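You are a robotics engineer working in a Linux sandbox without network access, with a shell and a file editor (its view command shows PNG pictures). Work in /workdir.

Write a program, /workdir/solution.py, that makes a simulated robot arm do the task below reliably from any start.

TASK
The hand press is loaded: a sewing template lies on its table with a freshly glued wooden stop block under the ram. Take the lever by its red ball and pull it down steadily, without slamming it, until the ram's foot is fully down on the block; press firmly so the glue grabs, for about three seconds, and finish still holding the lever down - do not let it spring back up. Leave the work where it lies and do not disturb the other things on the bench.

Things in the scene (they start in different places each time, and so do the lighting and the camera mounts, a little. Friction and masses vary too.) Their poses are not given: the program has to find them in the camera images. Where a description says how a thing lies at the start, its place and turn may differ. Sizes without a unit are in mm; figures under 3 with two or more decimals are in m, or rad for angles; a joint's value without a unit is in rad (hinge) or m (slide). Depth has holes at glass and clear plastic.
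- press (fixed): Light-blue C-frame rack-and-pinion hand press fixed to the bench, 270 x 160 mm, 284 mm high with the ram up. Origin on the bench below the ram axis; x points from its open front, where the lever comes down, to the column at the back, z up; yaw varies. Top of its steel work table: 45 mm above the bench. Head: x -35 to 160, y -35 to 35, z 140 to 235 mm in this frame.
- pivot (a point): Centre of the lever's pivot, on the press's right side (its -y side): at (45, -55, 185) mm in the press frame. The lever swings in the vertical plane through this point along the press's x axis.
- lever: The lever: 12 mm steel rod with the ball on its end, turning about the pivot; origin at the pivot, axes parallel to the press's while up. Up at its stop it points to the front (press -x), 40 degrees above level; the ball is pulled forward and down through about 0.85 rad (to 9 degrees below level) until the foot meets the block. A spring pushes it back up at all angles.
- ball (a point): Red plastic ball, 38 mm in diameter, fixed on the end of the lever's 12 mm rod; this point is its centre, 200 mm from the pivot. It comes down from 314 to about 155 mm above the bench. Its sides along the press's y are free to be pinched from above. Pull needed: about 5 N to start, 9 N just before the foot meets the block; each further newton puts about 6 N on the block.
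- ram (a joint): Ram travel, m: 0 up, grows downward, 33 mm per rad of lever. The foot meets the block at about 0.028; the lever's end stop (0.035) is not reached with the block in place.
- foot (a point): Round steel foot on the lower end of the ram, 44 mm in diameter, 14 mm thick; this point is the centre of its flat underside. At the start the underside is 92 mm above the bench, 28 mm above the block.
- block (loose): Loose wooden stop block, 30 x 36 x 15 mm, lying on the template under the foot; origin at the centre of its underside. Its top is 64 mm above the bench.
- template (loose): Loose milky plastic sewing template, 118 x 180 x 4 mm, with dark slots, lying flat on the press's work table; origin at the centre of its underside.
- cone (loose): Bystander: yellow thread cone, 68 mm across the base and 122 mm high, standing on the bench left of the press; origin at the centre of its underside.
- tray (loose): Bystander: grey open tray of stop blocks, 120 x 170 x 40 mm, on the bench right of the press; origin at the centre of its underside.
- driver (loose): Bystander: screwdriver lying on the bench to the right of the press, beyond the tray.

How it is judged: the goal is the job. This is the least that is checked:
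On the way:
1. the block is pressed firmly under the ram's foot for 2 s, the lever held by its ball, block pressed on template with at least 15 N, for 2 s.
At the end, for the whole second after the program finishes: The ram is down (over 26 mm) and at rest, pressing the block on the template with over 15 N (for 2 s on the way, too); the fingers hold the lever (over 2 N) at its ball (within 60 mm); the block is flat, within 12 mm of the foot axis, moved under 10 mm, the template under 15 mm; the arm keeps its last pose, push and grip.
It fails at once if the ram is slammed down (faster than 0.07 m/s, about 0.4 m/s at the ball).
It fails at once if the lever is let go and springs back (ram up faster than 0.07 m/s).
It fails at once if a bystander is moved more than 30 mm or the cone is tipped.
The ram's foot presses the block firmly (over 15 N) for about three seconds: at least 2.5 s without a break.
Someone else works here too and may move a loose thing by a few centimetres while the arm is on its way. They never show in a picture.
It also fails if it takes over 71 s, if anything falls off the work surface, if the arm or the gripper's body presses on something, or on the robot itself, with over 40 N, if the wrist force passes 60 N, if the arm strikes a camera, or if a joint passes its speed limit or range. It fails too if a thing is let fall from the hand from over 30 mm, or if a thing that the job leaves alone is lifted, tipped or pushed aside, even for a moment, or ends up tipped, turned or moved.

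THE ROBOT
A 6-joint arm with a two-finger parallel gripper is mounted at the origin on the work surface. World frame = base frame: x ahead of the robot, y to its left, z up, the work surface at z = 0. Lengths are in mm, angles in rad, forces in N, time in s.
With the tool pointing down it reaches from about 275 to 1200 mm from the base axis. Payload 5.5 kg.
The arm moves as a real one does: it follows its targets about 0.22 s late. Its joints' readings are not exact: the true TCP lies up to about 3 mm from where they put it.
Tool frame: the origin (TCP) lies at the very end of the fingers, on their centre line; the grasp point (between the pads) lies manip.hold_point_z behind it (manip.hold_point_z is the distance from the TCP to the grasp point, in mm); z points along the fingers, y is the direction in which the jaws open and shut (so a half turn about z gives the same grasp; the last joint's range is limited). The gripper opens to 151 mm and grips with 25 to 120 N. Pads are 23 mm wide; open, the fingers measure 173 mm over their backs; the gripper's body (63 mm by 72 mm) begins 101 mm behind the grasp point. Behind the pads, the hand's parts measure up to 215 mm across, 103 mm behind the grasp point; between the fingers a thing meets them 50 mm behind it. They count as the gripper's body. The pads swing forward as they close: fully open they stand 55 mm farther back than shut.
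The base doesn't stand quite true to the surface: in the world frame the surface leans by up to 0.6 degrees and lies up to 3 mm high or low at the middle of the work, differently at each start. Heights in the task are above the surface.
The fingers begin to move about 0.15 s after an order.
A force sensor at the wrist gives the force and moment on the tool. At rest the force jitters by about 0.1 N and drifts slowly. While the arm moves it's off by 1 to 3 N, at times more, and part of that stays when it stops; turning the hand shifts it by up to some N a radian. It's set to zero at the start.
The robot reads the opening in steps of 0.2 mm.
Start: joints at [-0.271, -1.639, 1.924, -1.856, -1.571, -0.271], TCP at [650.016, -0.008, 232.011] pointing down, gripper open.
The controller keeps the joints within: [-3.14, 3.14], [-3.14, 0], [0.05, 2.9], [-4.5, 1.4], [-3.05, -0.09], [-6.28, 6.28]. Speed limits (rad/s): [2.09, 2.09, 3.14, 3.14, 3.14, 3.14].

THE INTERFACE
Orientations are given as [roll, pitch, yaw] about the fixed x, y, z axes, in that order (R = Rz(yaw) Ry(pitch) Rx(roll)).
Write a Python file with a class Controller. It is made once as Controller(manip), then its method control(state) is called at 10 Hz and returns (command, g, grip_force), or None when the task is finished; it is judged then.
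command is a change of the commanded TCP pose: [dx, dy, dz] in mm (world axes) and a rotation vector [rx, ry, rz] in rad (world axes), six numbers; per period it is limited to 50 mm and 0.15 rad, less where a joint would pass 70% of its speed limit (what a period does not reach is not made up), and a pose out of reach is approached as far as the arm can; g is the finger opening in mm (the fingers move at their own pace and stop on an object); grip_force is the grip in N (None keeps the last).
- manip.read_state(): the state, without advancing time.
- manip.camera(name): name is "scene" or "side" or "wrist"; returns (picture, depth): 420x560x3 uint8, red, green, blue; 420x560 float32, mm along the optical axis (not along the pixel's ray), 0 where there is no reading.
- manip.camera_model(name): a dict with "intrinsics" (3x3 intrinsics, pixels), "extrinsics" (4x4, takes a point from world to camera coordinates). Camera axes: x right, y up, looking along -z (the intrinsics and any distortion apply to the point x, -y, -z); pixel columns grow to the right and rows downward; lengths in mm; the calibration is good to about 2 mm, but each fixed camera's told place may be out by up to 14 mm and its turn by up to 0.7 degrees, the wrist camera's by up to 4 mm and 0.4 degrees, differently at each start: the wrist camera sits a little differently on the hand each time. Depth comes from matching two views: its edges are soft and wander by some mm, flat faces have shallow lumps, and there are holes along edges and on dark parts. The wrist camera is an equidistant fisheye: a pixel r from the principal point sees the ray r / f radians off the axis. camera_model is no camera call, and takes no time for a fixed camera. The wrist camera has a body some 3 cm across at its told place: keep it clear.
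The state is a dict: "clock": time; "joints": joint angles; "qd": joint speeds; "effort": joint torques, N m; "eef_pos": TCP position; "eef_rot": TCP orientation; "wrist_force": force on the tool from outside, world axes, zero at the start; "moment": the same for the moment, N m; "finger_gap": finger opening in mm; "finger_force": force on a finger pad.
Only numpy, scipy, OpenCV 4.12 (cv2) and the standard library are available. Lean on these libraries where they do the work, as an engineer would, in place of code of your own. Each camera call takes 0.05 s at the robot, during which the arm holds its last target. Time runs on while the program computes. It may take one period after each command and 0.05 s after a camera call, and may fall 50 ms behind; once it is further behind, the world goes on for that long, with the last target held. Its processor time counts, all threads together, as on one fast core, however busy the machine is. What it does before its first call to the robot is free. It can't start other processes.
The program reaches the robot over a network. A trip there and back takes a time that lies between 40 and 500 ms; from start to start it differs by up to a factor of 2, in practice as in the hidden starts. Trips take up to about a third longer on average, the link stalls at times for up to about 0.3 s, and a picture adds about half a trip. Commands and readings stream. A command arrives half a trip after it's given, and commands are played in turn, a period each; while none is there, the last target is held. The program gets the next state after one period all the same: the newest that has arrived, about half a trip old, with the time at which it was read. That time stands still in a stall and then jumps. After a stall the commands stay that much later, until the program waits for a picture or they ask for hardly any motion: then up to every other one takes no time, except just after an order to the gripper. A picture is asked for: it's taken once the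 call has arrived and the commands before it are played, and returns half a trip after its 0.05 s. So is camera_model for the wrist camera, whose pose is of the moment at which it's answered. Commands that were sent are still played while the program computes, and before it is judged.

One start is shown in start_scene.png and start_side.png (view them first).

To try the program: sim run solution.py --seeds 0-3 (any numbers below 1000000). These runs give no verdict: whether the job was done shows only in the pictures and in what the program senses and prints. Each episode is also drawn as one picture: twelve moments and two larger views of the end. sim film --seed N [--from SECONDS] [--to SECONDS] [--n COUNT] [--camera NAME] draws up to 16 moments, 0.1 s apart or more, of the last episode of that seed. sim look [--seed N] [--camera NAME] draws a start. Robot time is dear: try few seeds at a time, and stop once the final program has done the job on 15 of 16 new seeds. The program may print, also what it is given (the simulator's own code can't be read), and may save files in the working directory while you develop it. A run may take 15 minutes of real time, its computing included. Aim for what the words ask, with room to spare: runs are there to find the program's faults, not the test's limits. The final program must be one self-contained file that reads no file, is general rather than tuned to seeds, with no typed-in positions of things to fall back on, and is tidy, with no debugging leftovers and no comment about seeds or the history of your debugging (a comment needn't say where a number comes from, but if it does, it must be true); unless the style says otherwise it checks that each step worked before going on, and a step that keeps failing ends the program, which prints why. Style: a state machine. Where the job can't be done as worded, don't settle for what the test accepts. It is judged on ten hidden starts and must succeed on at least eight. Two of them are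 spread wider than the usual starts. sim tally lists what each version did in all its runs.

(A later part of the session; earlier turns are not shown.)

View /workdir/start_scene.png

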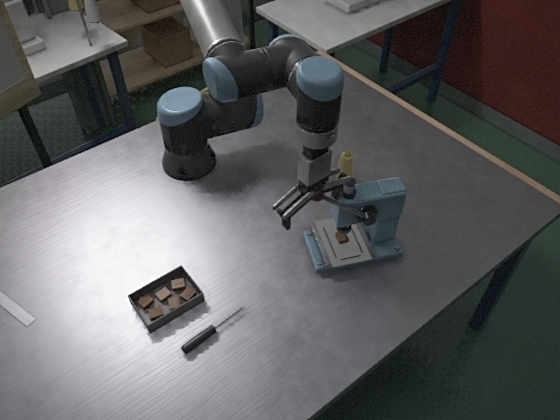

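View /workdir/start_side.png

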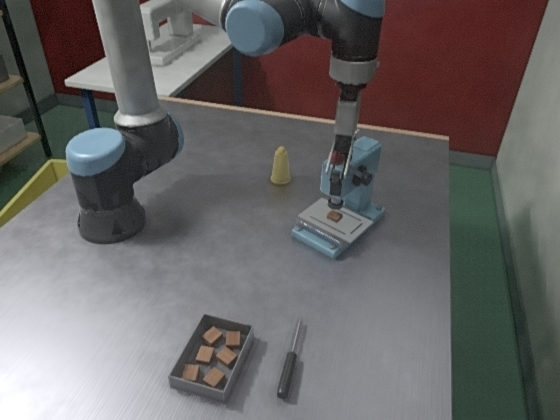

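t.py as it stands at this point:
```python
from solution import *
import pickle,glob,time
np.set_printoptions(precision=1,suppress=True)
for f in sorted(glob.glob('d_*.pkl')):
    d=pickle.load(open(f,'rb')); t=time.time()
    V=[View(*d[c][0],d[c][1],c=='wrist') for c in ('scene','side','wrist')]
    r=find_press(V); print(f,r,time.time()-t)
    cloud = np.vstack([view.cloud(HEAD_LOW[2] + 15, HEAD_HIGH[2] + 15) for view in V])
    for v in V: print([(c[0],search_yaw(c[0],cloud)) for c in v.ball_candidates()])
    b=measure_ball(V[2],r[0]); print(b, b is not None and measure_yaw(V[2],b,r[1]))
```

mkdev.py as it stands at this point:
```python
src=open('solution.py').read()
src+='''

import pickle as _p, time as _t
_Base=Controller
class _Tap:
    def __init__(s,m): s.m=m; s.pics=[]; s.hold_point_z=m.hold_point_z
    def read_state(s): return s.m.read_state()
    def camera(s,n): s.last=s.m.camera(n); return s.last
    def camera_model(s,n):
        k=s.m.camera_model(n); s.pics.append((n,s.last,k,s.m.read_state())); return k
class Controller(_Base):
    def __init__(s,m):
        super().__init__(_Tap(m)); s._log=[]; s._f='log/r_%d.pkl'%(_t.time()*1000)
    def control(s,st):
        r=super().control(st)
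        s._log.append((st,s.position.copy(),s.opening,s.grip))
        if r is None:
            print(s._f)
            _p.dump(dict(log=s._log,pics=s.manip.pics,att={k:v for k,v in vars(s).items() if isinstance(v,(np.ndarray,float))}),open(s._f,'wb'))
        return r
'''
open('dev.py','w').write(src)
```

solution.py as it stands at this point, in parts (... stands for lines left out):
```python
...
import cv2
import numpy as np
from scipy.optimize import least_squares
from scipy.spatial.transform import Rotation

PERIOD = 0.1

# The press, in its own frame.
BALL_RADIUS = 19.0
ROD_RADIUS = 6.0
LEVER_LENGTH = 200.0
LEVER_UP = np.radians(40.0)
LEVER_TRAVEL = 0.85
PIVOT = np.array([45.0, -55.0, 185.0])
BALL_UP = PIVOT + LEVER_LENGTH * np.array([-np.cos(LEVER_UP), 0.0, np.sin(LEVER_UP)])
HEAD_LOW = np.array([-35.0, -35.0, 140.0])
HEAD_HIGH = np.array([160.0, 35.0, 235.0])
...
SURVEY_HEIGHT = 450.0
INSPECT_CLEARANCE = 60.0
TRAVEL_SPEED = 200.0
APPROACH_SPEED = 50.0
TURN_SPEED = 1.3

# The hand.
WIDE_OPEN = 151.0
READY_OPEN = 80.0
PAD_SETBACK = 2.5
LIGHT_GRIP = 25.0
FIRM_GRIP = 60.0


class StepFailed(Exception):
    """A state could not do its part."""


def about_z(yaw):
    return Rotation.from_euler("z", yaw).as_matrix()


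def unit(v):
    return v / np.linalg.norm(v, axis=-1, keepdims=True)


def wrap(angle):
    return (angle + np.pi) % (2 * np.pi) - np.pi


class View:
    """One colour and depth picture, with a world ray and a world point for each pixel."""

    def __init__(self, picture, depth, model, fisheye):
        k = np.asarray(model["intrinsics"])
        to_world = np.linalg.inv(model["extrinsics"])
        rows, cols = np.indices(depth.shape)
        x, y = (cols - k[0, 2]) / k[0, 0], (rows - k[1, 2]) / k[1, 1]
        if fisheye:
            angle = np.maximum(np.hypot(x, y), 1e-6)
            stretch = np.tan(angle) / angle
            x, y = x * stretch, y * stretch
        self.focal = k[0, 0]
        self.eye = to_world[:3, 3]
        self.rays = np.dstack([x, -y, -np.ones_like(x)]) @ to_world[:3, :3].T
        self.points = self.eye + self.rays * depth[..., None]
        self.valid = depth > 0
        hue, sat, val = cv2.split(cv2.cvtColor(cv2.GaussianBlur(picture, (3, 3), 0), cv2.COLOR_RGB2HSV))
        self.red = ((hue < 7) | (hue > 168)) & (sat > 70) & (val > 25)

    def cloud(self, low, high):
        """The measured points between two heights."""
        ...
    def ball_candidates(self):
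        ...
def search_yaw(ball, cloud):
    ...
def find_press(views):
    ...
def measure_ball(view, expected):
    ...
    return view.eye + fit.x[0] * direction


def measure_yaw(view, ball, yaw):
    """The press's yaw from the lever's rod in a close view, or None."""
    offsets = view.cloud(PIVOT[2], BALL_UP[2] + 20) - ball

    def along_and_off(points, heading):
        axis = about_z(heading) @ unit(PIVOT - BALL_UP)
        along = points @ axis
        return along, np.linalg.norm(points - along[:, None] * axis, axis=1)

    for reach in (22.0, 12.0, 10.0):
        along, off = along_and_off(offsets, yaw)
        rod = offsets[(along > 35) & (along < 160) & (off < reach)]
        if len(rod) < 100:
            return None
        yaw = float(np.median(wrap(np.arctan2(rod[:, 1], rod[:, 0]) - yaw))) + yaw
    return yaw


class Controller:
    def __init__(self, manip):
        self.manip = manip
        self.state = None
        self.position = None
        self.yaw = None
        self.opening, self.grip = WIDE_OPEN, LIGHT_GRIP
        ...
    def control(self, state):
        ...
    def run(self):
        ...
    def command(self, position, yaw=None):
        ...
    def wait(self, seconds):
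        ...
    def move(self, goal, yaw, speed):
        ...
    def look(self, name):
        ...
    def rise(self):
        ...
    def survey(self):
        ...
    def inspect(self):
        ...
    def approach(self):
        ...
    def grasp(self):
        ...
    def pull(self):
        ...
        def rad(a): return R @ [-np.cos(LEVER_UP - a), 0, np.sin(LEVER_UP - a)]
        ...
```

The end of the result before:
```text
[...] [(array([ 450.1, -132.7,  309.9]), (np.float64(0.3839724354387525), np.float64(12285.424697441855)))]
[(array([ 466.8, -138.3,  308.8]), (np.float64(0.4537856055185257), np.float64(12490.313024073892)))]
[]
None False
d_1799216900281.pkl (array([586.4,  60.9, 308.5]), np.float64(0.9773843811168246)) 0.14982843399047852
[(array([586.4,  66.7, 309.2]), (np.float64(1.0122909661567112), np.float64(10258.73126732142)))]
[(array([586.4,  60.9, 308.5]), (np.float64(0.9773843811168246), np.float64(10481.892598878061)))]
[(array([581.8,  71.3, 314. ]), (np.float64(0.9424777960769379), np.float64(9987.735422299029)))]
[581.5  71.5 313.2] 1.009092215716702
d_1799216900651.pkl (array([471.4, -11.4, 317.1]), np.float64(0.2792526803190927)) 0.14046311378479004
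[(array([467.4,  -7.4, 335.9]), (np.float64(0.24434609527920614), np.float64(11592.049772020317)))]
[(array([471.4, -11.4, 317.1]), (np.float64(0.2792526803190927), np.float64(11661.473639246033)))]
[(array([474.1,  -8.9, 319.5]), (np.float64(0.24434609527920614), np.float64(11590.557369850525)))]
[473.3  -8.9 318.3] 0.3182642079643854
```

```bash
cd /workdir; mkdir -p log; python3 mkdev.py; sim run dev.py --seeds 0-1
```

```text
seed 0: ran (45.45 s)
  peaks (forces smoothed over 0.04 s; joint_speed as a share of its limit): {'wrist_N': 31.95, 'joint_speed': 0.39}
  printed:
      0.0 s  rise
      2.4 s  survey
    [471.29541506 -11.00103417 316.8900367 ] 0.24434609527920614
      3.1 s  inspect
    [array([477.78276159,  -8.57695029, 317.94232316]), array([474.21755746, -11.98428909, 317.90402949])] [np.float64(0.3438609076988285), np.float64(0.3283632526833772)]
     11.8 s  approach
     15.8 s  grasp
     21.9 s  pull
    log/r_1799217050826.pkl
seed 1: ran (44.02 s)
  peaks (forces smoothed over 0.04 s; joint_speed as a share of its limit): {'wrist_N': 34.92, 'joint_speed': 0.4}
  printed:
      0.0 s  rise
      2.3 s  survey
    [586.37852645  60.78967241 308.56461304] 1.0122909661567112
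      3.0 s  inspect
    [array([585.94016162,  68.91197226, 312.7614541 ]), array([580.06927103,  67.8999013 , 312.67280474])] [np.float64(1.0568903843030213), np.float64(1.0403646796102954)]
     10.8 s  approach
     14.6 s  grasp
     20.7 s  pull
    log/r_1799217050882.pkl
seed 0 drawn, picture: /workdir/pics/film_8_0.png
seed 1 drawn, picture: /workdir/pics/film_8_1.png
2 run
```

```bash
cd /workdir; cat > pl.py <<'E'
import sys,pickle,numpy as np,cv2
from solution import *
np.set_printoptions(precision=2,suppress=True,linewidth=200)
def table(f,every=1,t0=0):
    d=pickle.load(open(f,'rb')); a=d['att']; R=about_z(a['press_yaw']); z=a['force_zero']
    piv=a['ball']-[0,0,20.5]+R@(PIVOT-BALL_UP)
    def pol(p):
        q=R.T@(p-piv); return np.array([200*(LEVER_UP-np.arctan2(q[2],-q[0])),np.hypot(q[0],q[2])-200,q[1]])
    for st,c,o,g in d['log'][::every]:
        if st['clock']<t0: continue
        m=pol(st['eef_pos']); e=LEVER_UP-m[0]/200; B=np.array([[np.sin(e),0,np.cos(e)],[-np.cos(e),0,np.sin(e)],[0,1,0]])@R.T
        print('%.1f'%st['clock'],pol(c),m,'F',B@(st['wrist_force']-z),'M',R.T@st['moment'],o,'%.1f %.1f'%(st['finger_gap'],st['finger_force']))
if __name__=='__main__': table(sys.argv[1],int(sys.argv[2]),float(sys.argv[3]))
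E
python3 pl.py log/r_1799217050826.pkl 2 16; python3 -c "
import pickle,glob,cv2,numpy as np
cv2.imwrite('m.png',np.vstack([np.hstack([p[1][0][...,::-1] for p in pickle.load(open(f,'rb'))['pics'][3:]]) for f in sorted(glob.glob('log/*'))]))"
```

View /workdir/m.png

View /workdir/pics/film_8_0.png

```text
16.1 [0. 0. 0.] [-0.02  0.02  0.  ] F [-0.07  0.08  0.01] M [ 0.    0.01 -0.01] 80.0 80.1 0.0
16.2 [0. 0. 0.] [-0.02  0.   -0.01] F [0. 0. 0.] M [0.01 0.01 0.01] 70.0 80.1 0.0
16.7 [0. 0. 0.] [-0.02 -0.    0.  ] F [0.08 0.07 0.07] M [ 0.01 -0.    0.  ] 60.0 80.1 0.0
16.9 [0. 0. 0.] [-0.   -0.01  0.01] F [ 0.07  0.02 -0.03] M [ 0.02  0.01 -0.01] 50.0 65.1 0.0
17.1 [0. 0. 0.] [-0.02 -0.   -0.  ] F [0.08 0.07 0.01] M [ 0.01 -0.01 -0.  ] 48.0 55.1 0.0
17.3 [0. 0. 0.] [-0.01 -0.   -0.  ] F [0.01 0.06 0.01] M [ 0.01  0.01 -0.  ] 46.0 49.0 0.0
17.5 [0. 0. 0.] [-0.01 -0.01 -0.  ] F [-0.03 -0.02 -0.01] M [ 0.02 -0.   -0.  ] 44.0 47.0 0.0
17.7 [0. 0. 0.] [-0.02  0.   -0.01] F [-0.05 -0.01  0.03] M [ 0.02  0.01 -0.01] 42.0 44.9 0.0
17.9 [0. 0. 0.] [-0.02 -0.01  0.  ] F [0.08 0.06 0.04] M [ 0.01 -0.01  0.01] 40.0 43.0 0.0
18.1 [0. 0. 0.] [-0.   -0.01  0.  ] F [0.06 0.08 0.06] M [ 0.01  0.   -0.  ] 38.0 41.1 0.0
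18.3 [0. 0. 0.] [-0.   -0.    0.01] F [ 0.09  0.11 -0.27] M [-0.05  0.01 -0.  ] 36.0 39.0 0.1
18.5 [0. 0. 0.] [-0.2   0.12 -0.39] F [ 0.22  1.17 -3.87] M [-1.47  0.25 -0.01] 34.0 37.2 7.4
18.7 [0. 0. 0.] [-0.32  0.21 -0.43] F [ 1.2   3.69 -3.21] M [-1.25  0.76 -0.01] 32.0 36.3 25.2
18.9 [0. 0. 0.] [-0.3   0.2  -0.42] F [ 1.02  3.65 -3.34] M [-1.24  0.77 -0.02] 0 36.3 25.2
19.1 [0. 0. 0.] [-0.3   0.2  -0.41] F [ 1.16  3.67 -3.32] M [-1.24  0.76 -0.01] 0 36.3 25.2
19.3 [0. 0. 0.] [-0.3   0.21 -0.43] F [ 0.94  3.66 -3.25] M [-1.25  0.79 -0.01] 0 36.3 25.2
19.5 [0. 0. 0.] [-0.31  0.21 -0.43] F [ 1.12  3.64 -3.43] M [-1.24  0.78 -0.01] 0 36.3 25.2
19.7 [0. 0. 0.] [-0.29  0.2  -0.43] F [ 1.19  3.71 -3.33] M [-1.25  0.76 -0.01] 0 36.3 25.2
19.9 [0. 0. 0.] [-0.3   0.2  -0.42] F [ 1.02  3.59 -3.2 ] M [-1.25  0.77 -0.02] 0 36.3 25.2
20.1 [0. 0. 0.] [-0.3   0.2  -0.42] F [ 1.11  3.74 -3.27] M [-1.24  0.76 -0.  ] 0 36.3 25.2
20.3 [0. 0. 0.] [-0.31  0.21 -0.42] F [ 1.1   3.71 -3.26] M [-1.23  0.77 -0.01] 0 36.3 25.2
20.5 [0. 0. 0.] [-0.28  0.3  -0.46] F [ 5.83 17.07 -1.47] M [-0.25  3.63 -0.02] 0 34.4 65.0
20.7 [0. 0. 0.] [-0.53  0.4  -0.46] F [ 3.22  9.14 -1.6 ] M [-0.58  1.88 -0.01] 0 34.4 64.2
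20.9 [0. 0. 0.] [-0.53  0.4  -0.47] F [ 3.16  9.05 -1.74] M [-0.58  1.86 -0.02] 0 34.4 64.2
21.1 [0. 0. 0.] [-0.54  0.4  -0.46] F [ 3.16  9.08 -1.69] M [-0.57  1.88 -0.02] 0 34.4 64.2
21.3 [0. 0. 0.] [-0.53  0.4  -0.46] F [ 3.26  9.02 -1.76] M [-0.6   1.86 -0.03] 0 34.4 64.2
21.5 [0. 0. 0.] [-0.54  0.4  -0.46] F [ 3.23  9.08 -1.6 ] M [-0.58  1.87 -0.02] 0 34.4 64.2
21.7 [0. 0. 0.] [-0.54  0.4  -0.47] F [ 3.18  9.09 -1.64] M [-0.58  1.88 -0.03] 0 34.4 64.2
21.9 [0.  0.  0.4] [-0.53  0.4  -0.46] F [ 3.18  9.17 -1.62] M [-0.58  1.87 -0.01] 0 34.4 64.2
22.6 [0.  0.  0.4] [-0.54  0.4  -0.45] F [ 3.11  8.94 -2.31] M [-0.79  1.83 -0.02] 0 34.4 64.2
22.8 [0.  0.  0.4] [-0.54  0.4  -0.35] F [ 2.44  8.   -4.57] M [-1.71  1.69 -0.03] 0 34.4 64.0
23.0 [0.  0.  0.4] [-0.55  0.41 -0.34] F [ 2.29  7.69 -5.07] M [-1.94  1.66 -0.02] 0 34.4 64.0
23.2 [0.  0.  0.4] [-0.54  0.41 -0.34] F [ 2.32  7.72 -5.29] M [-1.99  1.64 -0.02] 0 34.4 64.0
23.4 [0.  0.  0.4] [-0.55  0.4  -0.33] F [ 2.35  7.55 -5.34] M [-1.98  1.64 -0.04] 0 34.4 64.0
23.6 [ 0.   0.  -0.4] [-0.55  0.4  -0.34] F [ 2.38  7.62 -5.39] M [-1.98  1.64 -0.04] 0 34.4 64.0
23.8 [ 0.   0.  -0.4] [-0.52  0.41 -0.52] F [ 3.15  9.45 -1.65] M [-0.61  1.98 -0.03] 0 34.4 64.2
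24.0 [ 0.   0.  -0.4] [-0.5   0.41 -0.61] F [ 3.76 10.4   0.96] M [ 0.36  2.15 -0.04] 0 34.4 64.3
24.1 [ 0.   0.  -0.4] [-0.5   0.41 -0.63] F [ 3.64 10.59  1.25] M [ 0.5   2.16 -0.05] 0 34.4 64.4
24.4 [ 0.   0.  -0.4] [-0.51  0.41 -0.64] F [ 3.7  10.66  1.52] M [ 0.58  2.18 -0.04] 0 34.4 64.4
24.6 [0. 0. 0.] [-0.5   0.4  -0.63] F [ 3.7  10.66  1.49] M [ 0.59  2.17 -0.04] 0 34.4 64.4
24.8 [0. 0. 0.] [-0.51  0.4  -0.61] F [ 3.63 10.64  1.15] M [ 0.47  2.15 -0.04] 0 34.4 64.4
25.0 [0. 0. 0.] [-0.51  0.4  -0.49] F [ 3.1   9.44 -0.9 ] M [-0.33  1.93 -0.03] 0 34.4 64.2
25.2 [0. 0. 0.] [-0.52  0.4  -0.47] F [ 3.1   9.19 -1.67] M [-0.52  1.89 -0.02] 0 34.4 64.2
25.4 [0. 0. 0.] [-0.53  0.4  -0.46] F [ 3.04  9.04 -1.71] M [-0.59  1.89 -0.03] 0 34.4 64.2
25.6 [0. 0. 0.] [-0.52  0.39 -0.46] F [ 2.97  9.04 -1.65] M [-0.6   1.88 -0.04] 0 34.4 64.2
25.8 [0.  0.4 0. ] [-0.53  0.39 -0.46] F [ 3.07  9.08 -1.7 ] M [-0.6   1.88 -0.02] 0 34.4 64.2
25.9 [0.  0.4 0. ] [-0.51  0.47 -0.5 ] F [ 2.63  5.05 -2.95] M [-1.07  0.8  -0.03] 0 34.4 63.9
26.2 [0.  0.4 0. ] [-0.52  0.51 -0.49] F [ 2.41  2.   -3.75] M [-1.37 -0.05 -0.04] 0 34.4 63.7
26.4 [0.  0.4 0. ] [-0.52  0.51 -0.48] F [ 2.5   1.54 -3.82] M [-1.41 -0.19 -0.04] 0 34.4 63.7
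26.6 [0.  0.4 0. ] [-0.52  0.52 -0.47] F [ 2.48  1.34 -3.6 ] M [-1.43 -0.22 -0.04] 0 34.4 63.7
26.8 [ 0.  -0.4  0. ] [-0.53  0.52 -0.48] F [ 2.41  1.4  -3.87] M [-1.43 -0.22 -0.03] 0 34.4 63.7
26.9 [ 0.  -0.4  0. ] [-0.51  0.51 -0.47] F [ 2.49  1.77 -3.77] M [-1.41 -0.12 -0.03] 0 34.4 63.7
27.1 [ 0.  -0.4  0. ] [-0.54  0.34 -0.48] F [ 3.61 13.69 -0.84] M [-0.25  3.09 -0.04] 0 34.4 64.4
27.4 [ 0.  -0.4  0. ] [-0.52  0.3  -0.49] F [ 3.55 16.39 -0.23] M [-0.02  3.88 -0.04] 0 34.4 64.7
27.6 [ 0.  -0.4  0. ] [-0.53  0.29 -0.48] F [ 3.56 16.87 -0.16] M [ 0.02  4.02 -0.03] 0 34.4 64.8
27.8 [ 0.  -0.4  0. ] [-0.53  0.29 -0.5 ] F [ 3.52 16.92 -0.21] M [ 0.02  4.05 -0.03] 0 34.4 64.8
28.0 [0. 0. 0.] [-0.53  0.3  -0.5 ] F [ 3.46 16.87 -0.19] M [ 0.01  4.05 -0.03] 0 34.4 64.8
28.2 [0. 0. 0.] [-0.52  0.36 -0.53] F [ 3.02 13.28 -1.28] M [-0.41  3.1  -0.04] 0 34.4 64.5
28.4 [0. 0. 0.] [-0.52  0.4  -0.52] F [ 2.98  9.98 -2.06] M [-0.74  2.17 -0.04] 0 34.4 64.3
28.4 [0. 0. 0.] [-0.52  0.41 -0.52] F [ 2.91  9.8  -2.04] M [-0.77  2.09 -0.04] 0 34.4 64.3
28.8 [0. 0. 0.] [-0.53  0.42 -0.51] F [ 2.91  9.18 -2.23] M [-0.82  1.97 -0.05] 0 34.4 64.3
29.0 [0. 0. 0.] [-0.52  0.42 -0.5 ] F [ 2.87  9.1  -2.22] M [-0.81  1.96 -0.05] 0 34.4 64.3
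29.2 [0.55 0.   0.  ] [-0.52  0.42 -0.51] F [ 3.    9.13 -2.33] M [-0.81  1.95 -0.04] 0 34.4 64.3
29.4 [2.16 0.   0.  ] [-0.51  0.41 -0.51] F [ 3.12  9.25 -2.23] M [-0.78  1.92 -0.05] 0 34.4 64.3
29.6 [4.74 0.   0.  ] [-0.38  0.41 -0.54] F [ 5.57  9.93 -1.14] M [-0.4   1.52 -0.05] 0 34.4 64.4
29.8 [8.23 0.   0.  ] [ 0.8   0.42 -0.54] F [ 5.91 10.06 -0.83] M [-0.38  1.51 -0.04] 0 34.4 64.4
30.0 [12.54  0.    0.  ] [ 3.01  0.41 -0.55] F [ 6.06 10.28 -0.77] M [-0.3   1.56 -0.05] 0 34.4 64.5
30.1 [17.59  0.    0.  ] [ 5.96  0.4  -0.55] F [ 6.39 11.28 -0.79] M [-0.25  1.66 -0.06] 0 34.4 64.5
30.4 [23.32  0.    0.  ] [10.08  0.4  -0.56] F [ 6.57 11.47 -0.71] M [-0.15  1.78 -0.08] 0 34.4 64.6
30.6 [29.64  0.    0.  ] [13.88  0.39 -0.58] F [ 7.28 12.45 -0.52] M [-0.05  1.89 -0.09] 0 34.4 64.7
30.8 [36.48  0.    0.  ] [18.69  0.39 -0.59] F [ 7.8  13.37  0.23] M [ 0.08  2.12 -0.12] 0 34.4 64.8
31.0 [43.76  0.    0.  ] [24.5   0.38 -0.59] F [ 8.48 14.63  0.21] M [ 0.18  2.36 -0.11] 0 34.4 64.9
31.2 [51.4  0.   0. ] [30.98  0.36 -0.6 ] F [ 8.55 14.49  0.67] M [ 0.21  2.6  -0.12] 0 34.4 65.0
31.4 [59.33  0.    0.  ] [38.01  0.33 -0.59] F [ 8.6  14.65  0.56] M [ 0.18  2.8  -0.11] 0 34.4 65.0
31.6 [67.48  0.    0.  ] [45.46  0.31 -0.59] F [ 8.85 14.72  0.42] M [ 0.19  2.98 -0.09] 0 34.4 65.0
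31.8 [75.75  0.    0.  ] [53.22  0.27 -0.58] F [ 9.33 14.62  1.02] M [ 0.2   3.14 -0.09] 0 34.4 65.0
31.8 [84.08  0.    0.  ] [55.55  0.27 -0.58] F [ 9.26 13.97  0.54] M [ 0.19  3.14 -0.07] 0 34.4 65.0
32.1 [92.4  0.   0. ] [69.16  0.22 -0.56] F [ 9.5  13.72  0.74] M [ 0.22  3.19 -0.08] 0 34.4 65.1
32.4 [100.62   0.     0.  ] [77.85  0.19 -0.53] F [ 9.29 13.39  0.67] M [ 0.24  3.33 -0.09] 0 34.4 65.1
32.5 [108.66   0.     0.  ] [85.86  0.17 -0.51] F [ 9.77 13.08  0.77] M [ 0.28  3.34 -0.09] 0 34.4 65.1
32.8 [116.46   0.     0.  ] [94.52  0.14 -0.49] F [10.56 12.58  0.96] M [ 0.36  3.32 -0.08] 0 34.4 65.1
33.0 [123.93   0.     0.  ] [102.71   0.11  -0.45] F [ 9.92 11.48  0.85] M [ 0.43  3.23 -0.06] 0 34.4 65.1
33.2 [131.   0.   0.] [110.72   0.09  -0.42] F [10.2  10.34  1.27] M [ 0.44  3.16 -0.08] 0 34.4 65.1
33.4 [137.59   0.     0.  ] [118.13   0.07  -0.4 ] F [10.6  10.03  0.9 ] M [ 0.55  3.08 -0.07] 0 34.4 65.1
33.6 [143.62   0.     0.  ] [125.78   0.05  -0.35] F [10.57  9.75  1.24] M [ 0.62  3.   -0.08] 0 34.4 65.1
33.8 [149.02   0.     0.  ] [132.43   0.04  -0.32] F [10.28  8.92  1.66] M [ 0.73  2.88 -0.05] 0 34.4 65.1
34.0 [153.72   0.     0.  ] [139.12   0.03  -0.3 ] F [11.12  8.8   2.  ] M [ 0.8   2.87 -0.08] 0 34.4 65.1
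34.2 [157.62   0.     0.  ] [144.95   0.    -0.22] F [11.2   8.06  2.43] M [ 0.97  2.7  -0.08] 0 34.4 65.1
34.4 [160.67   0.     0.  ] [149.93   0.01  -0.2 ] F [11.08  7.14  2.83] M [ 1.13  2.58 -0.06] 0 34.4 65.2
34.6 [162.77   0.     0.  ] [154.57   0.01  -0.16] F [11.38  7.41  3.55] M [ 1.22  2.53 -0.07] 0 34.4 65.2
34.8 [163.86   0.     0.  ] [158.05   0.    -0.15] F [11.53  6.53  3.36] M [ 1.28  2.48 -0.07] 0 34.4 65.2
35.0 [164.   0.   0.] [160.8   -0.    -0.13] F [11.18  6.32  3.32] M [ 1.31  2.41 -0.06] 0 34.4 65.2
35.2 [164.   0.   0.] [162.67   0.01  -0.12] F [11.11  5.99  3.32] M [ 1.34  2.36 -0.06] 0 34.4 65.2
35.4 [164.   0.   0.] [163.41  -0.    -0.12] F [11.52  6.1   3.54] M [ 1.37  2.37 -0.07] 0 34.4 65.2
35.6 [164.   0.   0.] [163.6   -0.    -0.12] F [11.38  6.25  3.46] M [ 1.38  2.37 -0.05] 0 34.4 65.2
35.8 [164.   0.   0.] [163.63  -0.    -0.12] F [11.36  6.14  3.55] M [ 1.4   2.38 -0.05] 0 34.4 65.2
36.0 [164.2   0.    0. ] [163.62  -0.01  -0.12] F [11.31  6.21  3.6 ] M [ 1.39  2.38 -0.05] 0 34.4 65.2
36.2 [164.6   0.    0. ] [163.64  -0.    -0.11] F [11.39  6.27  3.58] M [ 1.38  2.38 -0.06] 0 34.4 65.2
36.4 [165.   0.   0.] [163.83   0.    -0.12] F [11.27  6.35  3.6 ] M [ 1.39  2.37 -0.06] 0 34.4 65.2
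36.5 [165.4   0.    0. ] [164.16  -0.01  -0.13] F [11.3   6.03  3.64] M [ 1.37  2.37 -0.07] 0 34.4 65.2
36.8 [165.8   0.    0. ] [164.58   0.    -0.11] F [11.39  6.16  3.74] M [ 1.4   2.38 -0.07] 0 34.4 65.2
37.0 [166.2   0.    0. ] [164.98  -0.    -0.12] F [11.52  5.96  3.79] M [ 1.4   2.38 -0.07] 0 34.4 65.2
37.2 [166.6   0.    0. ] [165.38  -0.    -0.11] F [11.56  6.03  3.76] M [ 1.42  2.37 -0.07] 0 34.4 65.2
37.4 [167.   0.   0.] [165.79  -0.    -0.1 ] F [11.53  5.92  3.62] M [ 1.41  2.39 -0.07] 0 34.4 65.2
37.5 [167.4   0.    0. ] [166.17  -0.01  -0.1 ] F [11.33  5.87  3.46] M [ 1.43  2.35 -0.06] 0 34.4 65.2
37.8 [167.8   0.    0. ] [166.59  -0.01  -0.1 ] F [11.55  5.97  3.58] M [ 1.45  2.36 -0.06] 0 34.4 65.2
38.0 [168.2   0.    0. ] [166.99  -0.01  -0.1 ] F [11.53  5.83  3.62] M [ 1.44  2.35 -0.05] 0 34.4 65.2
38.1 [168.6   0.    0. ] [167.38   0.    -0.09] F [11.56  6.02  3.73] M [ 1.45  2.36 -0.05] 0 34.4 65.2
38.4 [169.   0.   0.] [167.78  -0.01  -0.09] F [11.44  5.76  3.63] M [ 1.44  2.35 -0.07] 0 34.4 65.2
38.6 [169.4   0.    0. ] [168.18  -0.01  -0.1 ] F [11.4   5.69  3.69] M [ 1.44  2.35 -0.07] 0 34.4 65.2
38.8 [169.8   0.    0. ] [168.59  -0.    -0.08] F [11.49  5.57  3.71] M [ 1.46  2.35 -0.08] 0 34.4 65.2
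39.0 [170.2   0.    0. ] [169.     0.    -0.08] F [11.49  5.46  3.95] M [ 1.47  2.35 -0.07] 0 34.4 65.2
39.2 [170.6   0.    0. ] [169.38  -0.01  -0.09] F [11.51  5.74  4.11] M [ 1.49  2.35 -0.07] 0 34.4 65.2
39.4 [171.   0.   0.] [169.72  -0.01  -0.1 ] F [14.92  6.84  5.31] M [ 1.95  2.99 -0.04] 0 34.4 65.5
39.6 [171.4   0.    0. ] [170.    -0.04  -0.13] F [18.59  8.18  6.46] M [ 2.46  3.72 -0.04] 0 34.4 65.9
39.8 [171.6   0.    0. ] [170.28  -0.04  -0.16] F [22.11  9.42  7.69] M [ 2.94  4.4  -0.03] 0 34.4 66.3
40.0 [171.6   0.    0. ] [170.58  -0.07  -0.18] F [25.95 10.89  9.24] M [ 3.46  5.16 -0.05] 0 34.4 66.7
40.2 [171.6   0.    0. ] [170.71  -0.08  -0.21] F [27.73 11.58  9.76] M [ 3.73  5.53 -0.05] 0 34.4 66.9
40.4 [171.6   0.    0. ] [170.73  -0.07  -0.21] F [28.08 11.68  9.87] M [ 3.79  5.62 -0.05] 0 34.4 66.9
40.6 [171.6   0.    0. ] [170.74  -0.08  -0.2 ] F [28.16 11.67  9.84] M [ 3.8   5.64 -0.05] 0 34.4 66.9
40.8 [171.6   0.    0. ] [170.76  -0.07  -0.21] F [28.13 11.71  9.89] M [ 3.8   5.64 -0.04] 0 34.4 66.9
41.0 [171.6   0.    0. ] [170.76  -0.06  -0.2 ] F [28.26 11.64  9.87] M [ 3.8   5.65 -0.04] 0 34.4 66.9
41.1 [171.6   0.    0. ] [170.75  -0.08  -0.2 ] F [28.26 11.75  9.99] M [ 3.79  5.64 -0.05] 0 34.4 66.9
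41.4 [171.6   0.    0. ] [170.75  -0.07  -0.2 ] F [28.12 11.81  9.97] M [ 3.8   5.63 -0.05] 0 34.4 66.9
41.6 [171.6   0.    0. ] [170.75  -0.08  -0.2 ] F [28.2  11.77  9.93] M [ 3.78  5.63 -0.04] 0 34.4 66.9
41.8 [171.6   0.    0. ] [170.74  -0.08  -0.21] F [28.1  11.73 10.01] M [ 3.81  5.63 -0.05] 0 34.4 66.9
42.0 [171.6   0.    0. ] [170.75  -0.08  -0.21] F [28.26 11.72  9.86] M [ 3.79  5.63 -0.06] 0 34.4 66.9
42.2 [171.6   0.    0. ] [170.75  -0.07  -0.2 ] F [28.08 11.7   9.94] M [ 3.8   5.63 -0.04] 0 34.4 66.9
42.4 [171.6   0.    0. ] [170.75  -0.07  -0.21] F [28.1  11.76  9.82] M [ 3.79  5.63 -0.03] 0 34.4 66.9
42.5 [171.6   0.    0. ] [170.76  -0.07  -0.2 ] F [28.22 11.74  9.95] M [ 3.78  5.64 -0.04] 0 34.4 66.9
42.8 [171.6   0.    0. ] [170.75  -0.08  -0.2 ] F [28.14 11.81  9.91] M [ 3.79  5.63 -0.05] 0 34.4 66.9
43.0 [171.6   0.    0. ] [170.75  -0.07  -0.21] F [28.17 11.67  9.93] M [ 3.79  5.65 -0.04] 0 34.4 66.9
43.2 [171.6   0.    0. ] [170.76  -0.07  -0.2 ] F [28.17 11.72  9.96] M [ 3.79  5.64 -0.04] 0 34.4 66.9
43.4 [171.6   0.    0. ] [170.74  -0.08  -0.21] F [28.17 11.69  9.94] M [ 3.79  5.64 -0.05] 0 34.4 66.9
43.6 [171.6   0.    0. ] [170.75  -0.08  -0.2 ] F [28.25 11.64  9.99] M [ 3.79  5.66 -0.05] 0 34.4 66.9
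43.8 [171.6   0.    0. ] [170.75  -0.07  -0.21] F [28.14 11.87  9.97] M [ 3.8   5.66 -0.05] 0 34.4 66.9
```

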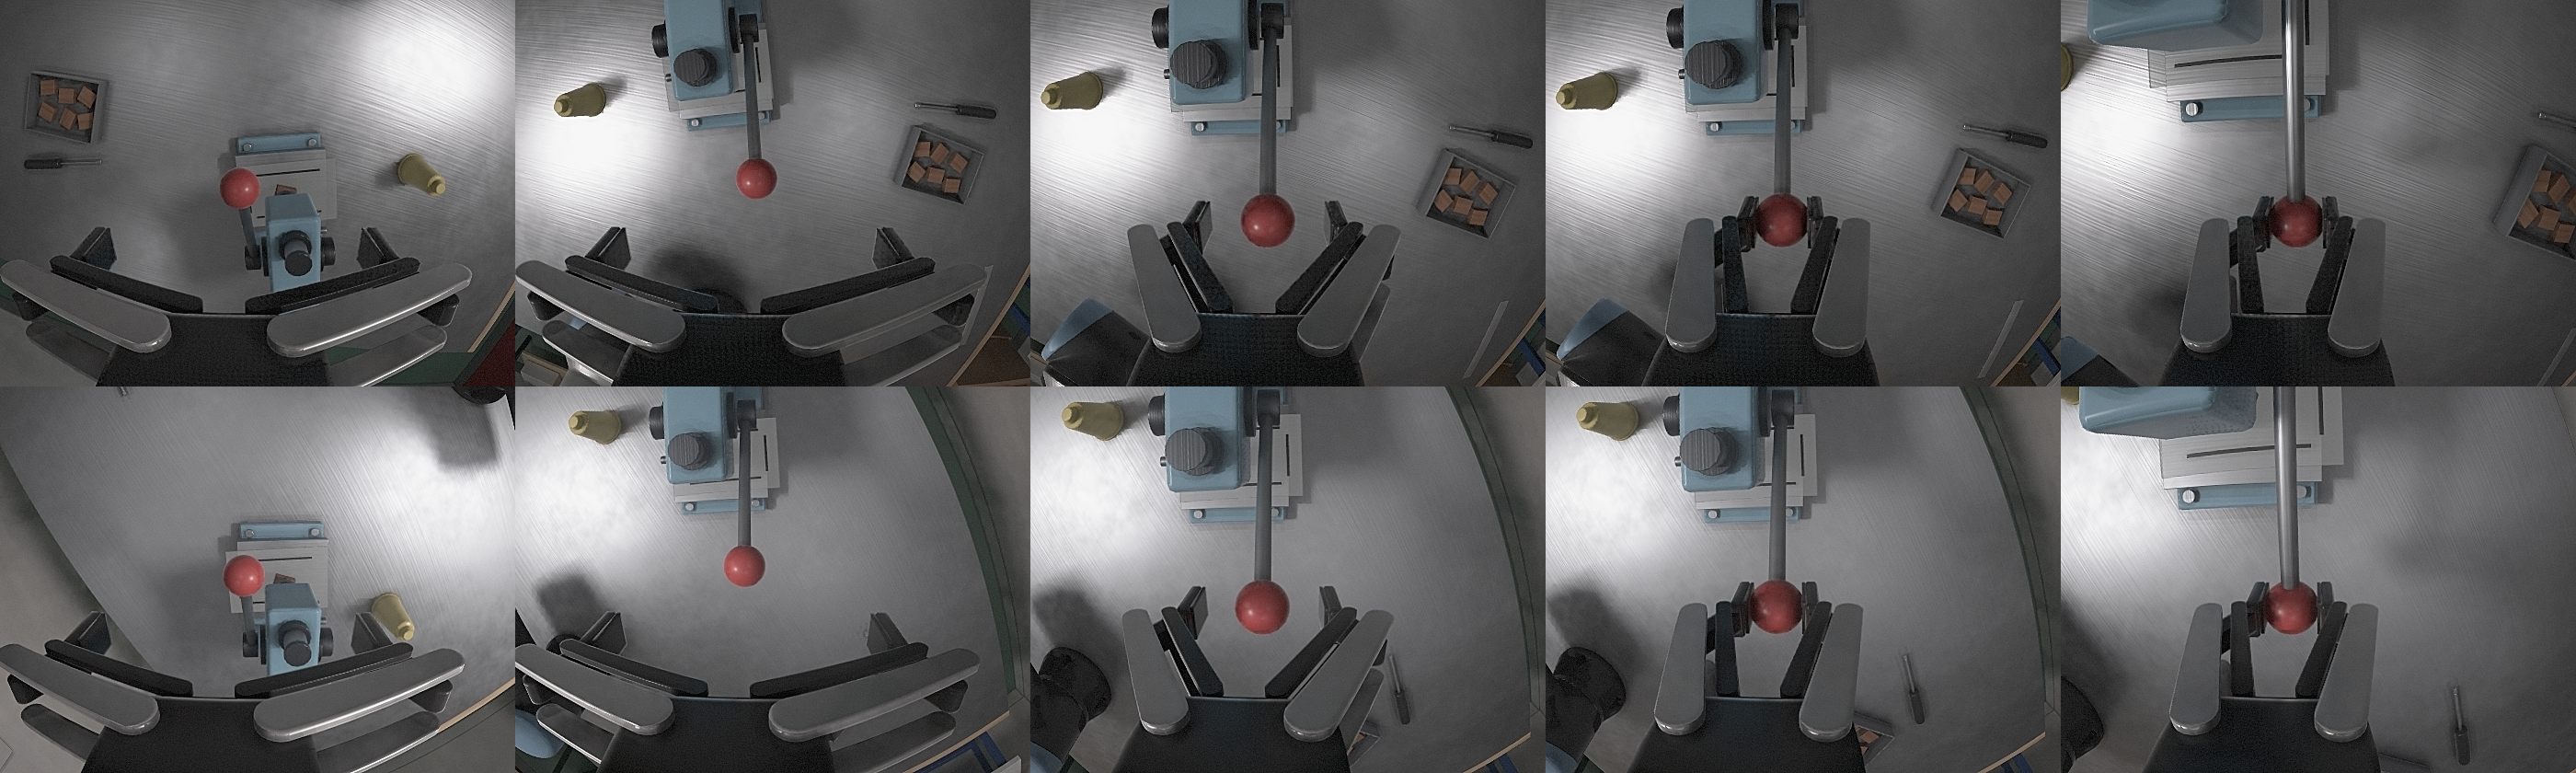

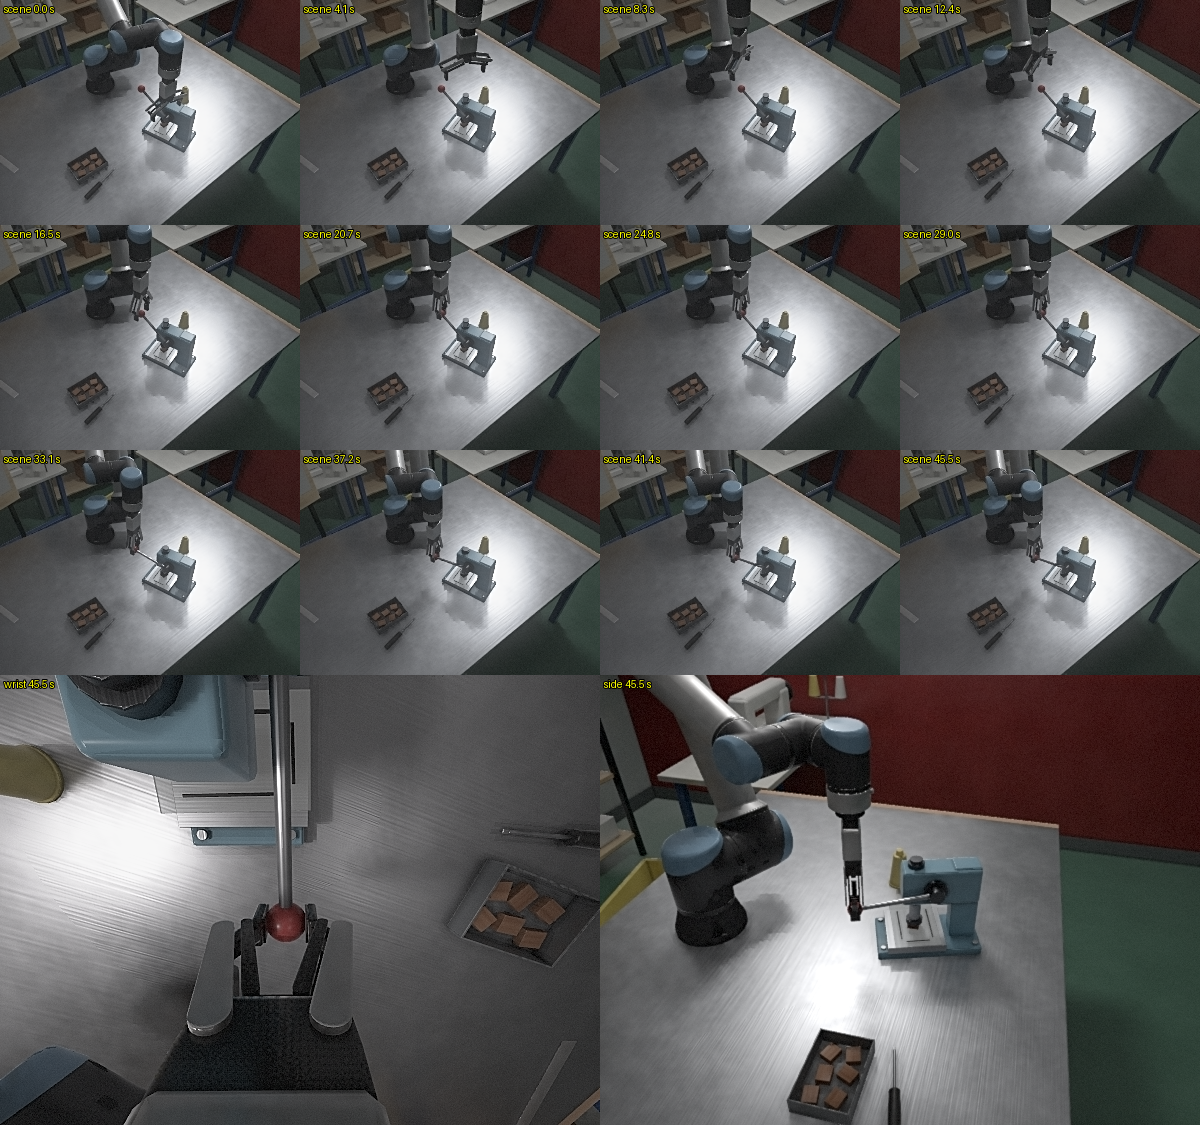

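```bash
cd /workdir; cat > ed.py <<'E'
s=open('solution.py').read()
head=s[:s.index('class Controller:')]
head=head.replace('''FIRM_GRIP = 60.0
''','''FIRM_GRIP = 60.0
HELD_GAP = (30.0, 41.0)

# The pull. Travel is measured along the ball's arc, from the lever's upper stop.
CONTACT_TRAVEL = LEVER_TRAVEL * LEVER_LENGTH
CREEP_ZONE = 5.0          # the last stretch before the block is crept
CONTACT_TOLERANCE = 12.0  # a contact farther than this from the expected one is not the block
PULL_SPEED = 40.0
CREEP_SPEED = 1.5
FREE_PULL = 11.0          # spring and friction just before the block, until it has been measured
BLOCK_GAIN = 6.0          # N on the block for each N of pull beyond the free pull
TOUCH_FORCE = 15.0        # these three are forces on the block
FIRM_FORCE = 30.0
PRESS_FORCE = 60.0
PRESS_TIME = 3.0
JAM_PULL = 22.0
FORCE_LIMIT = 48.0
# Give per period, mm/N, along the arc, the rod and the pivot's axis; low, for the link's delay.
GIVE = np.array([0.005, 0.003, 0.006])

MAX_TRIES = 3
''').replace('''    """A state could not do its part."""
''','''    """A state could not do its part; retry is the state to go on from, if there is one."""

    def __init__(self, why, retry=None):
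        super().__init__(why)
        self.retry = retry
''').replace('''        self.red = ((hue < 7) | (hue > 168)) & (sat > 70) & (val > 25)
''','''        red = ((hue < 7) | (hue > 168)) & (sat > 70) & (val > 25)
        at_ball_height = red & self.valid & (np.abs(self.points[..., 2] - BALL_UP[2]) < 60)
        self.red = red & (cv2.dilate(at_ball_height.astype(np.uint8), np.ones((13, 13), np.uint8)) > 0)
''').replace("ROD_RADIUS = 6.0\n","").replace('''
    def along_and_off(points, heading):
        axis = about_z(heading) @ unit(PIVOT - BALL_UP)
        along = points @ axis
        return along, np.linalg.norm(points - along[:, None] * axis, axis=1)

    for reach in (22.0, 12.0, 10.0):
        along, off = along_and_off(offsets, yaw)
''','''    for reach in (22.0, 12.0, 10.0):
        axis = about_z(yaw) @ unit(PIVOT - BALL_UP)
        along = offsets @ axis
        off = np.linalg.norm(offsets - along[:, None] * axis, axis=1)
''').replace("yaw = float(np.median(wrap(np.arctan2(rod[:, 1], rod[:, 0]) - yaw))) + yaw","yaw += np.median(wrap(np.arctan2(rod[:, 1], rod[:, 0]) - yaw))")
body='''class Arc:
    """The hand's path round the pivot. A place on it is (travel, outward offset, sideways offset)."""

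    def __init__(self, start, yaw):
        self.frame = about_z(yaw)
        self.centre = start + self.frame @ (PIVOT - BALL_UP)

    def axes(self, travel):
        """Rows: the directions down along the arc, out along the rod and along the pivot's axis."""
        elevation = LEVER_UP - travel / LEVER_LENGTH
        cos, sin = np.cos(elevation), np.sin(elevation)
        return np.array([[-sin, 0.0, -cos], [-cos, 0.0, sin], [0.0, 1.0, 0.0]]) @ self.frame.T

    def point(self, place):
        _, outward, sideways = self.axes(place[0])
        return self.centre + (LEVER_LENGTH + place[1]) * outward + place[2] * sideways

    def travel(self, point):
        x, _, z = self.frame.T @ (point - self.centre)
        return LEVER_LENGTH * (LEVER_UP - np.arctan2(z, -x))


class Controller:
    """Each state is a generator that yields one command a period and returns the next state."""

    def __init__(self, manip):
        self.manip = manip
        self.state = None
        self.fresh = False                    # whether the state is newer than the last one
        self.position, self.yaw = None, None  # the commanded pose
        self.opening, self.grip = WIDE_OPEN, LIGHT_GRIP
        self.ball, self.press_yaw = None, None
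        self.arc, self.place = None, None
        self.force_zero = np.zeros(3)
        self.free_pull = FREE_PULL
        self.machine = self.run()

    def control(self, state):
        self.fresh = self.state is None or state["clock"] > self.state["clock"]
        self.state = state
        command = next(self.machine, None)
        return None if command is None else (command, self.opening, self.grip)

    def run(self):
        self.position = np.array(self.state["eef_pos"], float)
        self.yaw = float(self.state["eef_rot"][2])
        step, failures = self.rise, 0
        while step is not None:
            print(f"{self.state['clock']:5.1f} s  {step.__name__}")
            try:
                step = yield from step()
            except StepFailed as failure:
                failures += 1
                print(f"{step.__name__} failed: {failure}")
                if failure.retry is None or failures >= MAX_TRIES:
                    print("giving up; the arm stays as it is")
                    return
                step = failure.retry

    # Motion and sensing.

    def command(self, position, yaw):
        change = np.r_[position - self.position, 0.0, 0.0, yaw - self.yaw]
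        self.position, self.yaw = np.array(position, float), yaw
        return change

    def wait(self, seconds):
        for _ in range(round(seconds / PERIOD)):
            yield np.zeros(6)

    def move(self, goal, yaw, speed):
        """A smooth straight move through free space, until the arm rests at the goal."""
        start, start_yaw = self.position, self.yaw
        duration = max(np.linalg.norm(goal - start) / speed, abs(yaw - start_yaw) / TURN_SPEED)
        for share in eased(duration):
            if np.linalg.norm(self.force()) > JAM_PULL:
                raise StepFailed("the hand ran into something")
            yield self.command(start + share * (goal - start), start_yaw + share * (yaw - start_yaw))
        for _ in range(40):
            yield np.zeros(6)
            there = (np.linalg.norm(self.state["eef_pos"] - goal) < 1.0
                     and abs(wrap(self.state["eef_rot"][2] - yaw)) < 0.01)
            if there and np.abs(self.state["qd"]).max() < 0.01:
                return
        raise StepFailed("the arm did not reach its goal")

    def look(self, name):
        picture, depth = self.manip.camera(name)
        return View(picture, depth, self.manip.camera_model(name), fisheye=name == "wrist")

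    def force(self):
        return self.state["wrist_force"] - self.force_zero

    def travel(self):
        return self.arc.travel(self.state["eef_pos"])

    def load(self):
        """What the hand puts on the ball, along the arc's axes."""
        return -self.arc.axes(self.travel()) @ self.force()

    def block_force(self):
        return BLOCK_GAIN * (self.load()[0] - self.free_pull)

    def holds_ball(self):
        return HELD_GAP[0] < self.state["finger_gap"] < HELD_GAP[1] and self.state["finger_force"] > 10.0

    def follow(self, advance):
        """The command that advances along the arc and gives way to the loads across it."""
        if np.linalg.norm(self.force()) > FORCE_LIMIT:
            raise StepFailed("the wrist force is too high")
        self.place[0] += advance
        if self.fresh:
            self.place[1:] -= GIVE[1:] * self.load()[1:]
        return self.command(self.arc.point(self.place), self.yaw)

    def drive(self, advance):
        """As follow, with the ball in the hand."""
        if not self.holds_ball():
            raise StepFailed("the ball has slipped from the fingers")
        if self.place[0] > CONTACT_TRAVEL + CONTACT_TOLERANCE:
            raise StepFailed("no block resists under the foot")
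        return self.follow(advance)

    def regulate(self):
        """The command that brings the force on the block towards PRESS_FORCE."""
        shortfall = (PRESS_FORCE - self.block_force()) / BLOCK_GAIN
        return self.drive(GIVE[0] * shortfall if self.fresh else 0.0)

    # States.

    def rise(self):
        """Go straight up, clear of the lever and out of the cameras' way."""
        yield from self.move(np.r_[self.position[:2], SURVEY_HEIGHT], self.yaw, TRAVEL_SPEED)
        return self.survey

    def survey(self):
        """Find the ball and the press's yaw roughly, with all three cameras."""
        found = find_press([self.look(name) for name in ("scene", "side", "wrist")])
        if found is None:
            raise StepFailed("no press with a red ball in view", self.step_back)
        self.ball, self.press_yaw = found
        yield np.zeros(6)
        return self.inspect

    def step_back(self):
        """Take the hand up and towards the base, for another view of the bench."""
        goal = np.r_[0.85 * self.position[:2], max(self.position[2], SURVEY_HEIGHT) + 30.0]
        yield from self.move(goal, self.yaw, TRAVEL_SPEED)
        return self.survey

    def inspect(self):
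        """Measure ball and rod from two opposite sides, so that the camera's mounting error cancels."""
        above = self.ball + [0.0, 0.0, INSPECT_CLEARANCE]
        balls, yaws = [], []
        for yaw in (self.press_yaw - np.copysign(np.pi, self.press_yaw), self.press_yaw):
            yield from self.move(above, yaw, TRAVEL_SPEED)
            view = self.look("wrist")
            ball = measure_ball(view, self.ball)
            if ball is None:
                raise StepFailed("the wrist camera does not see the ball", self.step_back)
            balls.append(ball)
            yaws.append(measure_yaw(view, ball, self.press_yaw))
        yaws = [yaw for yaw in yaws if yaw is not None]
        if not yaws:
            raise StepFailed("the wrist camera does not see the rod", self.step_back)
        if np.linalg.norm(balls[0] - balls[1]) > 20.0:
            raise StepFailed("the two views of the ball disagree", self.step_back)
        self.ball, self.press_yaw = np.mean(balls, axis=0), float(np.mean(yaws))
        print(f"         ball at {self.ball.round(1)}, press yaw {self.press_yaw:.3f}")
        return self.approach

    def approach(self):
        """Come down over the ball, jaws along the pivot's axis."""
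        self.opening = READY_OPEN
        yield from self.move(np.r_[self.ball[:2], self.position[2]], self.press_yaw, APPROACH_SPEED)
        self.force_zero = self.state["wrist_force"]
        around = self.ball - [0.0, 0.0, self.manip.hold_point_z + PAD_SETBACK]
        yield from self.move(around, self.press_yaw, APPROACH_SPEED)
        if np.linalg.norm(self.force()) > 6.0:
            raise StepFailed("the open fingers touch the lever", self.back_off)
        return self.grasp

    def grasp(self):
        """Close gently, letting the hand centre itself on the ball, then tighten."""
        self.force_zero = self.state["wrist_force"]
        self.arc, self.place = Arc(self.position, self.press_yaw), np.zeros(3)
        for opening in [*range(70, 46, -6), *range(46, 30, -1), *[0] * 30]:
            self.opening = float(opening)
            yield self.follow(0.0)
            if opening == 0 and self.holds_ball():
                break
        else:
            raise StepFailed(f"the fingers closed to {self.state['finger_gap']:.0f} mm", self.back_off)
        for grip in np.linspace(LIGHT_GRIP, FIRM_GRIP, 8):
            self.grip = float(grip)
            yield self.follow(0.0)
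        for _ in range(30):
            yield self.follow(0.0)
            if self.holds_ball() and self.state["finger_force"] > 0.8 * FIRM_GRIP:
                return self.pull
        raise StepFailed("the grip on the ball did not tighten", self.back_off)

    def back_off(self):
        """Let go of the lever, which is still up, and start again from above."""
        self.opening, self.grip = READY_OPEN, LIGHT_GRIP
        yield from self.wait(1.0)
        yield from self.move(self.ball + [0.0, 0.0, INSPECT_CLEARANCE], self.yaw, APPROACH_SPEED)
        self.opening = WIDE_OPEN
        return self.inspect

    def pull(self):
        """Swing the lever down steadily to just short of the block."""
        distance = CONTACT_TRAVEL - CREEP_ZONE
        for share in eased(distance / PULL_SPEED):
            if self.load()[0] > JAM_PULL:
                if self.travel() < CONTACT_TRAVEL - CONTACT_TOLERANCE:
                    raise StepFailed("the lever is blocked before the foot is down")
                break
            yield self.drive(share * distance - self.place[0])
        return self.seat

    def seat(self):
        """Creep on until the foot meets the block, then build up the force."""
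        free_pulls = []
        while self.block_force() < TOUCH_FORCE or self.travel() < CONTACT_TRAVEL - CONTACT_TOLERANCE:
            if self.fresh and self.travel() < CONTACT_TRAVEL - CREEP_ZONE / 2:
                free_pulls.append(self.load()[0])
                self.free_pull = float(np.clip(np.median(free_pulls), FREE_PULL - 3.0, FREE_PULL + 4.0))
            yield self.drive(CREEP_SPEED * PERIOD if self.fresh else 0.0)
        for _ in range(120):
            if self.block_force() > FIRM_FORCE:
                return self.hold
            yield self.regulate()
        raise StepFailed("the force on the block does not build up")

    def hold(self):
        """Keep the block firmly pressed for PRESS_TIME without a break, and finish still holding."""
        began = firm_since = self.state["clock"]
        while self.state["clock"] - firm_since < PRESS_TIME:
            yield self.regulate()
            if self.block_force() < FIRM_FORCE:
                firm_since = self.state["clock"]
            if self.state["clock"] - began > 4 * PRESS_TIME:
                raise StepFailed("the force on the block does not stay up")
        print(f"done: lever held at {self.travel() / LEVER_LENGTH:.3f} rad, "
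              f"about {self.block_force():.0f} N on the block")
        return None
'''
head=head.replace('''class View:''','''def eased(duration):
    """The share of the way done after each period of a smooth move that takes this long at its top speed."""
    t = np.linspace(0.0, 1.0, int(1.5 * duration / PERIOD) + 3)[1:]
    return t * t * (3 - 2 * t)


class View:''')
open('solution.py','w').write(head+body)
E
python3 ed.py; python3 t.py; sed -i "s/^        if r is None:/        if r is None:\n            s.look('side'); s.look('scene'); s.look('wrist')/" mkdev.py; python3 mkdev.py; rm log/*; sim run dev.py --seeds 2-5
```

```text
d_1799216897008.pkl (array([582.9, -98.9, 311.9]), np.float64(0.4537856055185257)) 0.1924266815185547
[(array([579.8, -99.9, 302.7]), (np.float64(0.4537856055185257), np.float64(13227.221902339863)))]
[(array([588.9, -94.5, 300.2]), (np.float64(0.4537856055185257), np.float64(13089.960234082164)))]
[(array([582.9, -98.9, 311.9]), (np.float64(0.4537856055185257), np.float64(13260.179846456896)))]
[582.7 -99.  311.4] 0.5157760495296297
d_1799216897779.pkl (array([ 466.8, -138.3,  308.8]), np.float64(0.4537856055185257)) 0.20354294776916504
[(array([ 450.1, -132.7,  309.9]), (np.float64(0.3839724354387525), np.float64(12285.424697441855)))]
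[(array([ 466.8, -138.3,  308.8]), (np.float64(0.4537856055185257), np.float64(12490.313024073892)))]
[]
None False
d_1799216900281.pkl (array([586.4,  60.9, 308.5]), np.float64(0.9773843811168246)) 0.1519787311553955
[(array([586.4,  66.7, 309.2]), (np.float64(1.0122909661567112), np.float64(10258.73126732142)))]
[(array([586.4,  60.9, 308.5]), (np.float64(0.9773843811168246), np.float64(10481.892598878061)))]
[(array([581.8,  71.3, 314. ]), (np.float64(0.9424777960769379), np.float64(9987.735422299029)))]
[581.5  71.5 313.2] 1.009092215716702
d_1799216900651.pkl (array([471.4, -11.4, 317.1]), np.float64(0.2792526803190927)) 0.12899374961853027
[(array([467.4,  -7.4, 335.9]), (np.float64(0.24434609527920614), np.float64(11592.049772020317)))]
[(array([471.4, -11.4, 317.1]), (np.float64(0.2792526803190927), np.float64(11661.473639246033)))]
[(array([474.1,  -8.9, 319.5]), (np.float64(0.24434609527920614), np.float64(11590.557369850525)))]
[473.3  -8.9 318.3] 0.3182642079643854
seed 2: ran (34.56 s)
  peaks (forces smoothed over 0.04 s; joint_speed as a share of its limit): {'wrist_N': 19.44, 'joint_speed': 0.39}
  printed:
      0.0 s  rise
      2.3 s  survey
      3.0 s  inspect
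             ball at [ 458.4 -145.6  311.3], press yaw 0.500
     11.5 s  approach
     15.6 s  grasp
     18.6 s  pull
     24.9 s  seat
     29.4 s  hold
    done: lever held at 0.852 rad, about 50 N on the block
    log/r_1799217314327.pkl
seed 3: ran (33.98 s)
  peaks (forces smoothed over 0.04 s; joint_speed as a share of its limit): {'wrist_N': 19.53, 'joint_speed': 0.39}
  printed:
      0.0 s  rise
      2.3 s  survey
      2.8 s  inspect
             ball at [584.1 -99.9 312.3], press yaw 0.517
     11.2 s  approach
     15.2 s  grasp
     18.2 s  pull
     24.5 s  seat
     29.2 s  hold
    done: lever held at 0.854 rad, about 51 N on the block
    log/r_1799217314310.pkl
seed 4: ran (33.62 s)
  peaks (forces smoothed over 0.04 s; joint_speed as a share of its limit): {'wrist_N': 19.53, 'joint_speed': 0.39}
  printed:
      0.0 s  rise
      2.3 s  survey
      2.8 s  inspect
             ball at [529.2 -20.8 313.1], press yaw 0.431
     11.3 s  approach
     15.5 s  grasp
     18.5 s  pull
     24.8 s  seat
     28.8 s  hold
    done: lever held at 0.849 rad, about 49 N on the block
    log/r_1799217315205.pkl
seed 5: ran (34.57 s)
  peaks (forces smoothed over 0.04 s; joint_speed as a share of its limit): {'wrist_N': 19.6, 'joint_speed': 0.4}
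  printed:
      0.0 s  rise
      2.3 s  survey
      2.9 s  inspect
             ball at [450.6 101.7 311.2], press yaw 0.255
     11.7 s  approach
     16.1 s  grasp
     19.1 s  pull
     25.4 s  seat
     29.6 s  hold
    done: lever held at 0.851 rad, about 52 N on the block
    log/r_1799217314792.pkl
seed 2 drawn, picture: /workdir/pics/film_12_2.png
seed 3 drawn, picture: /workdir/pics/film_12_3.png
seed 4 drawn, picture: /workdir/pics/film_12_4.png
seed 5 drawn, picture: /workdir/pics/film_12_5.png
4 run
```

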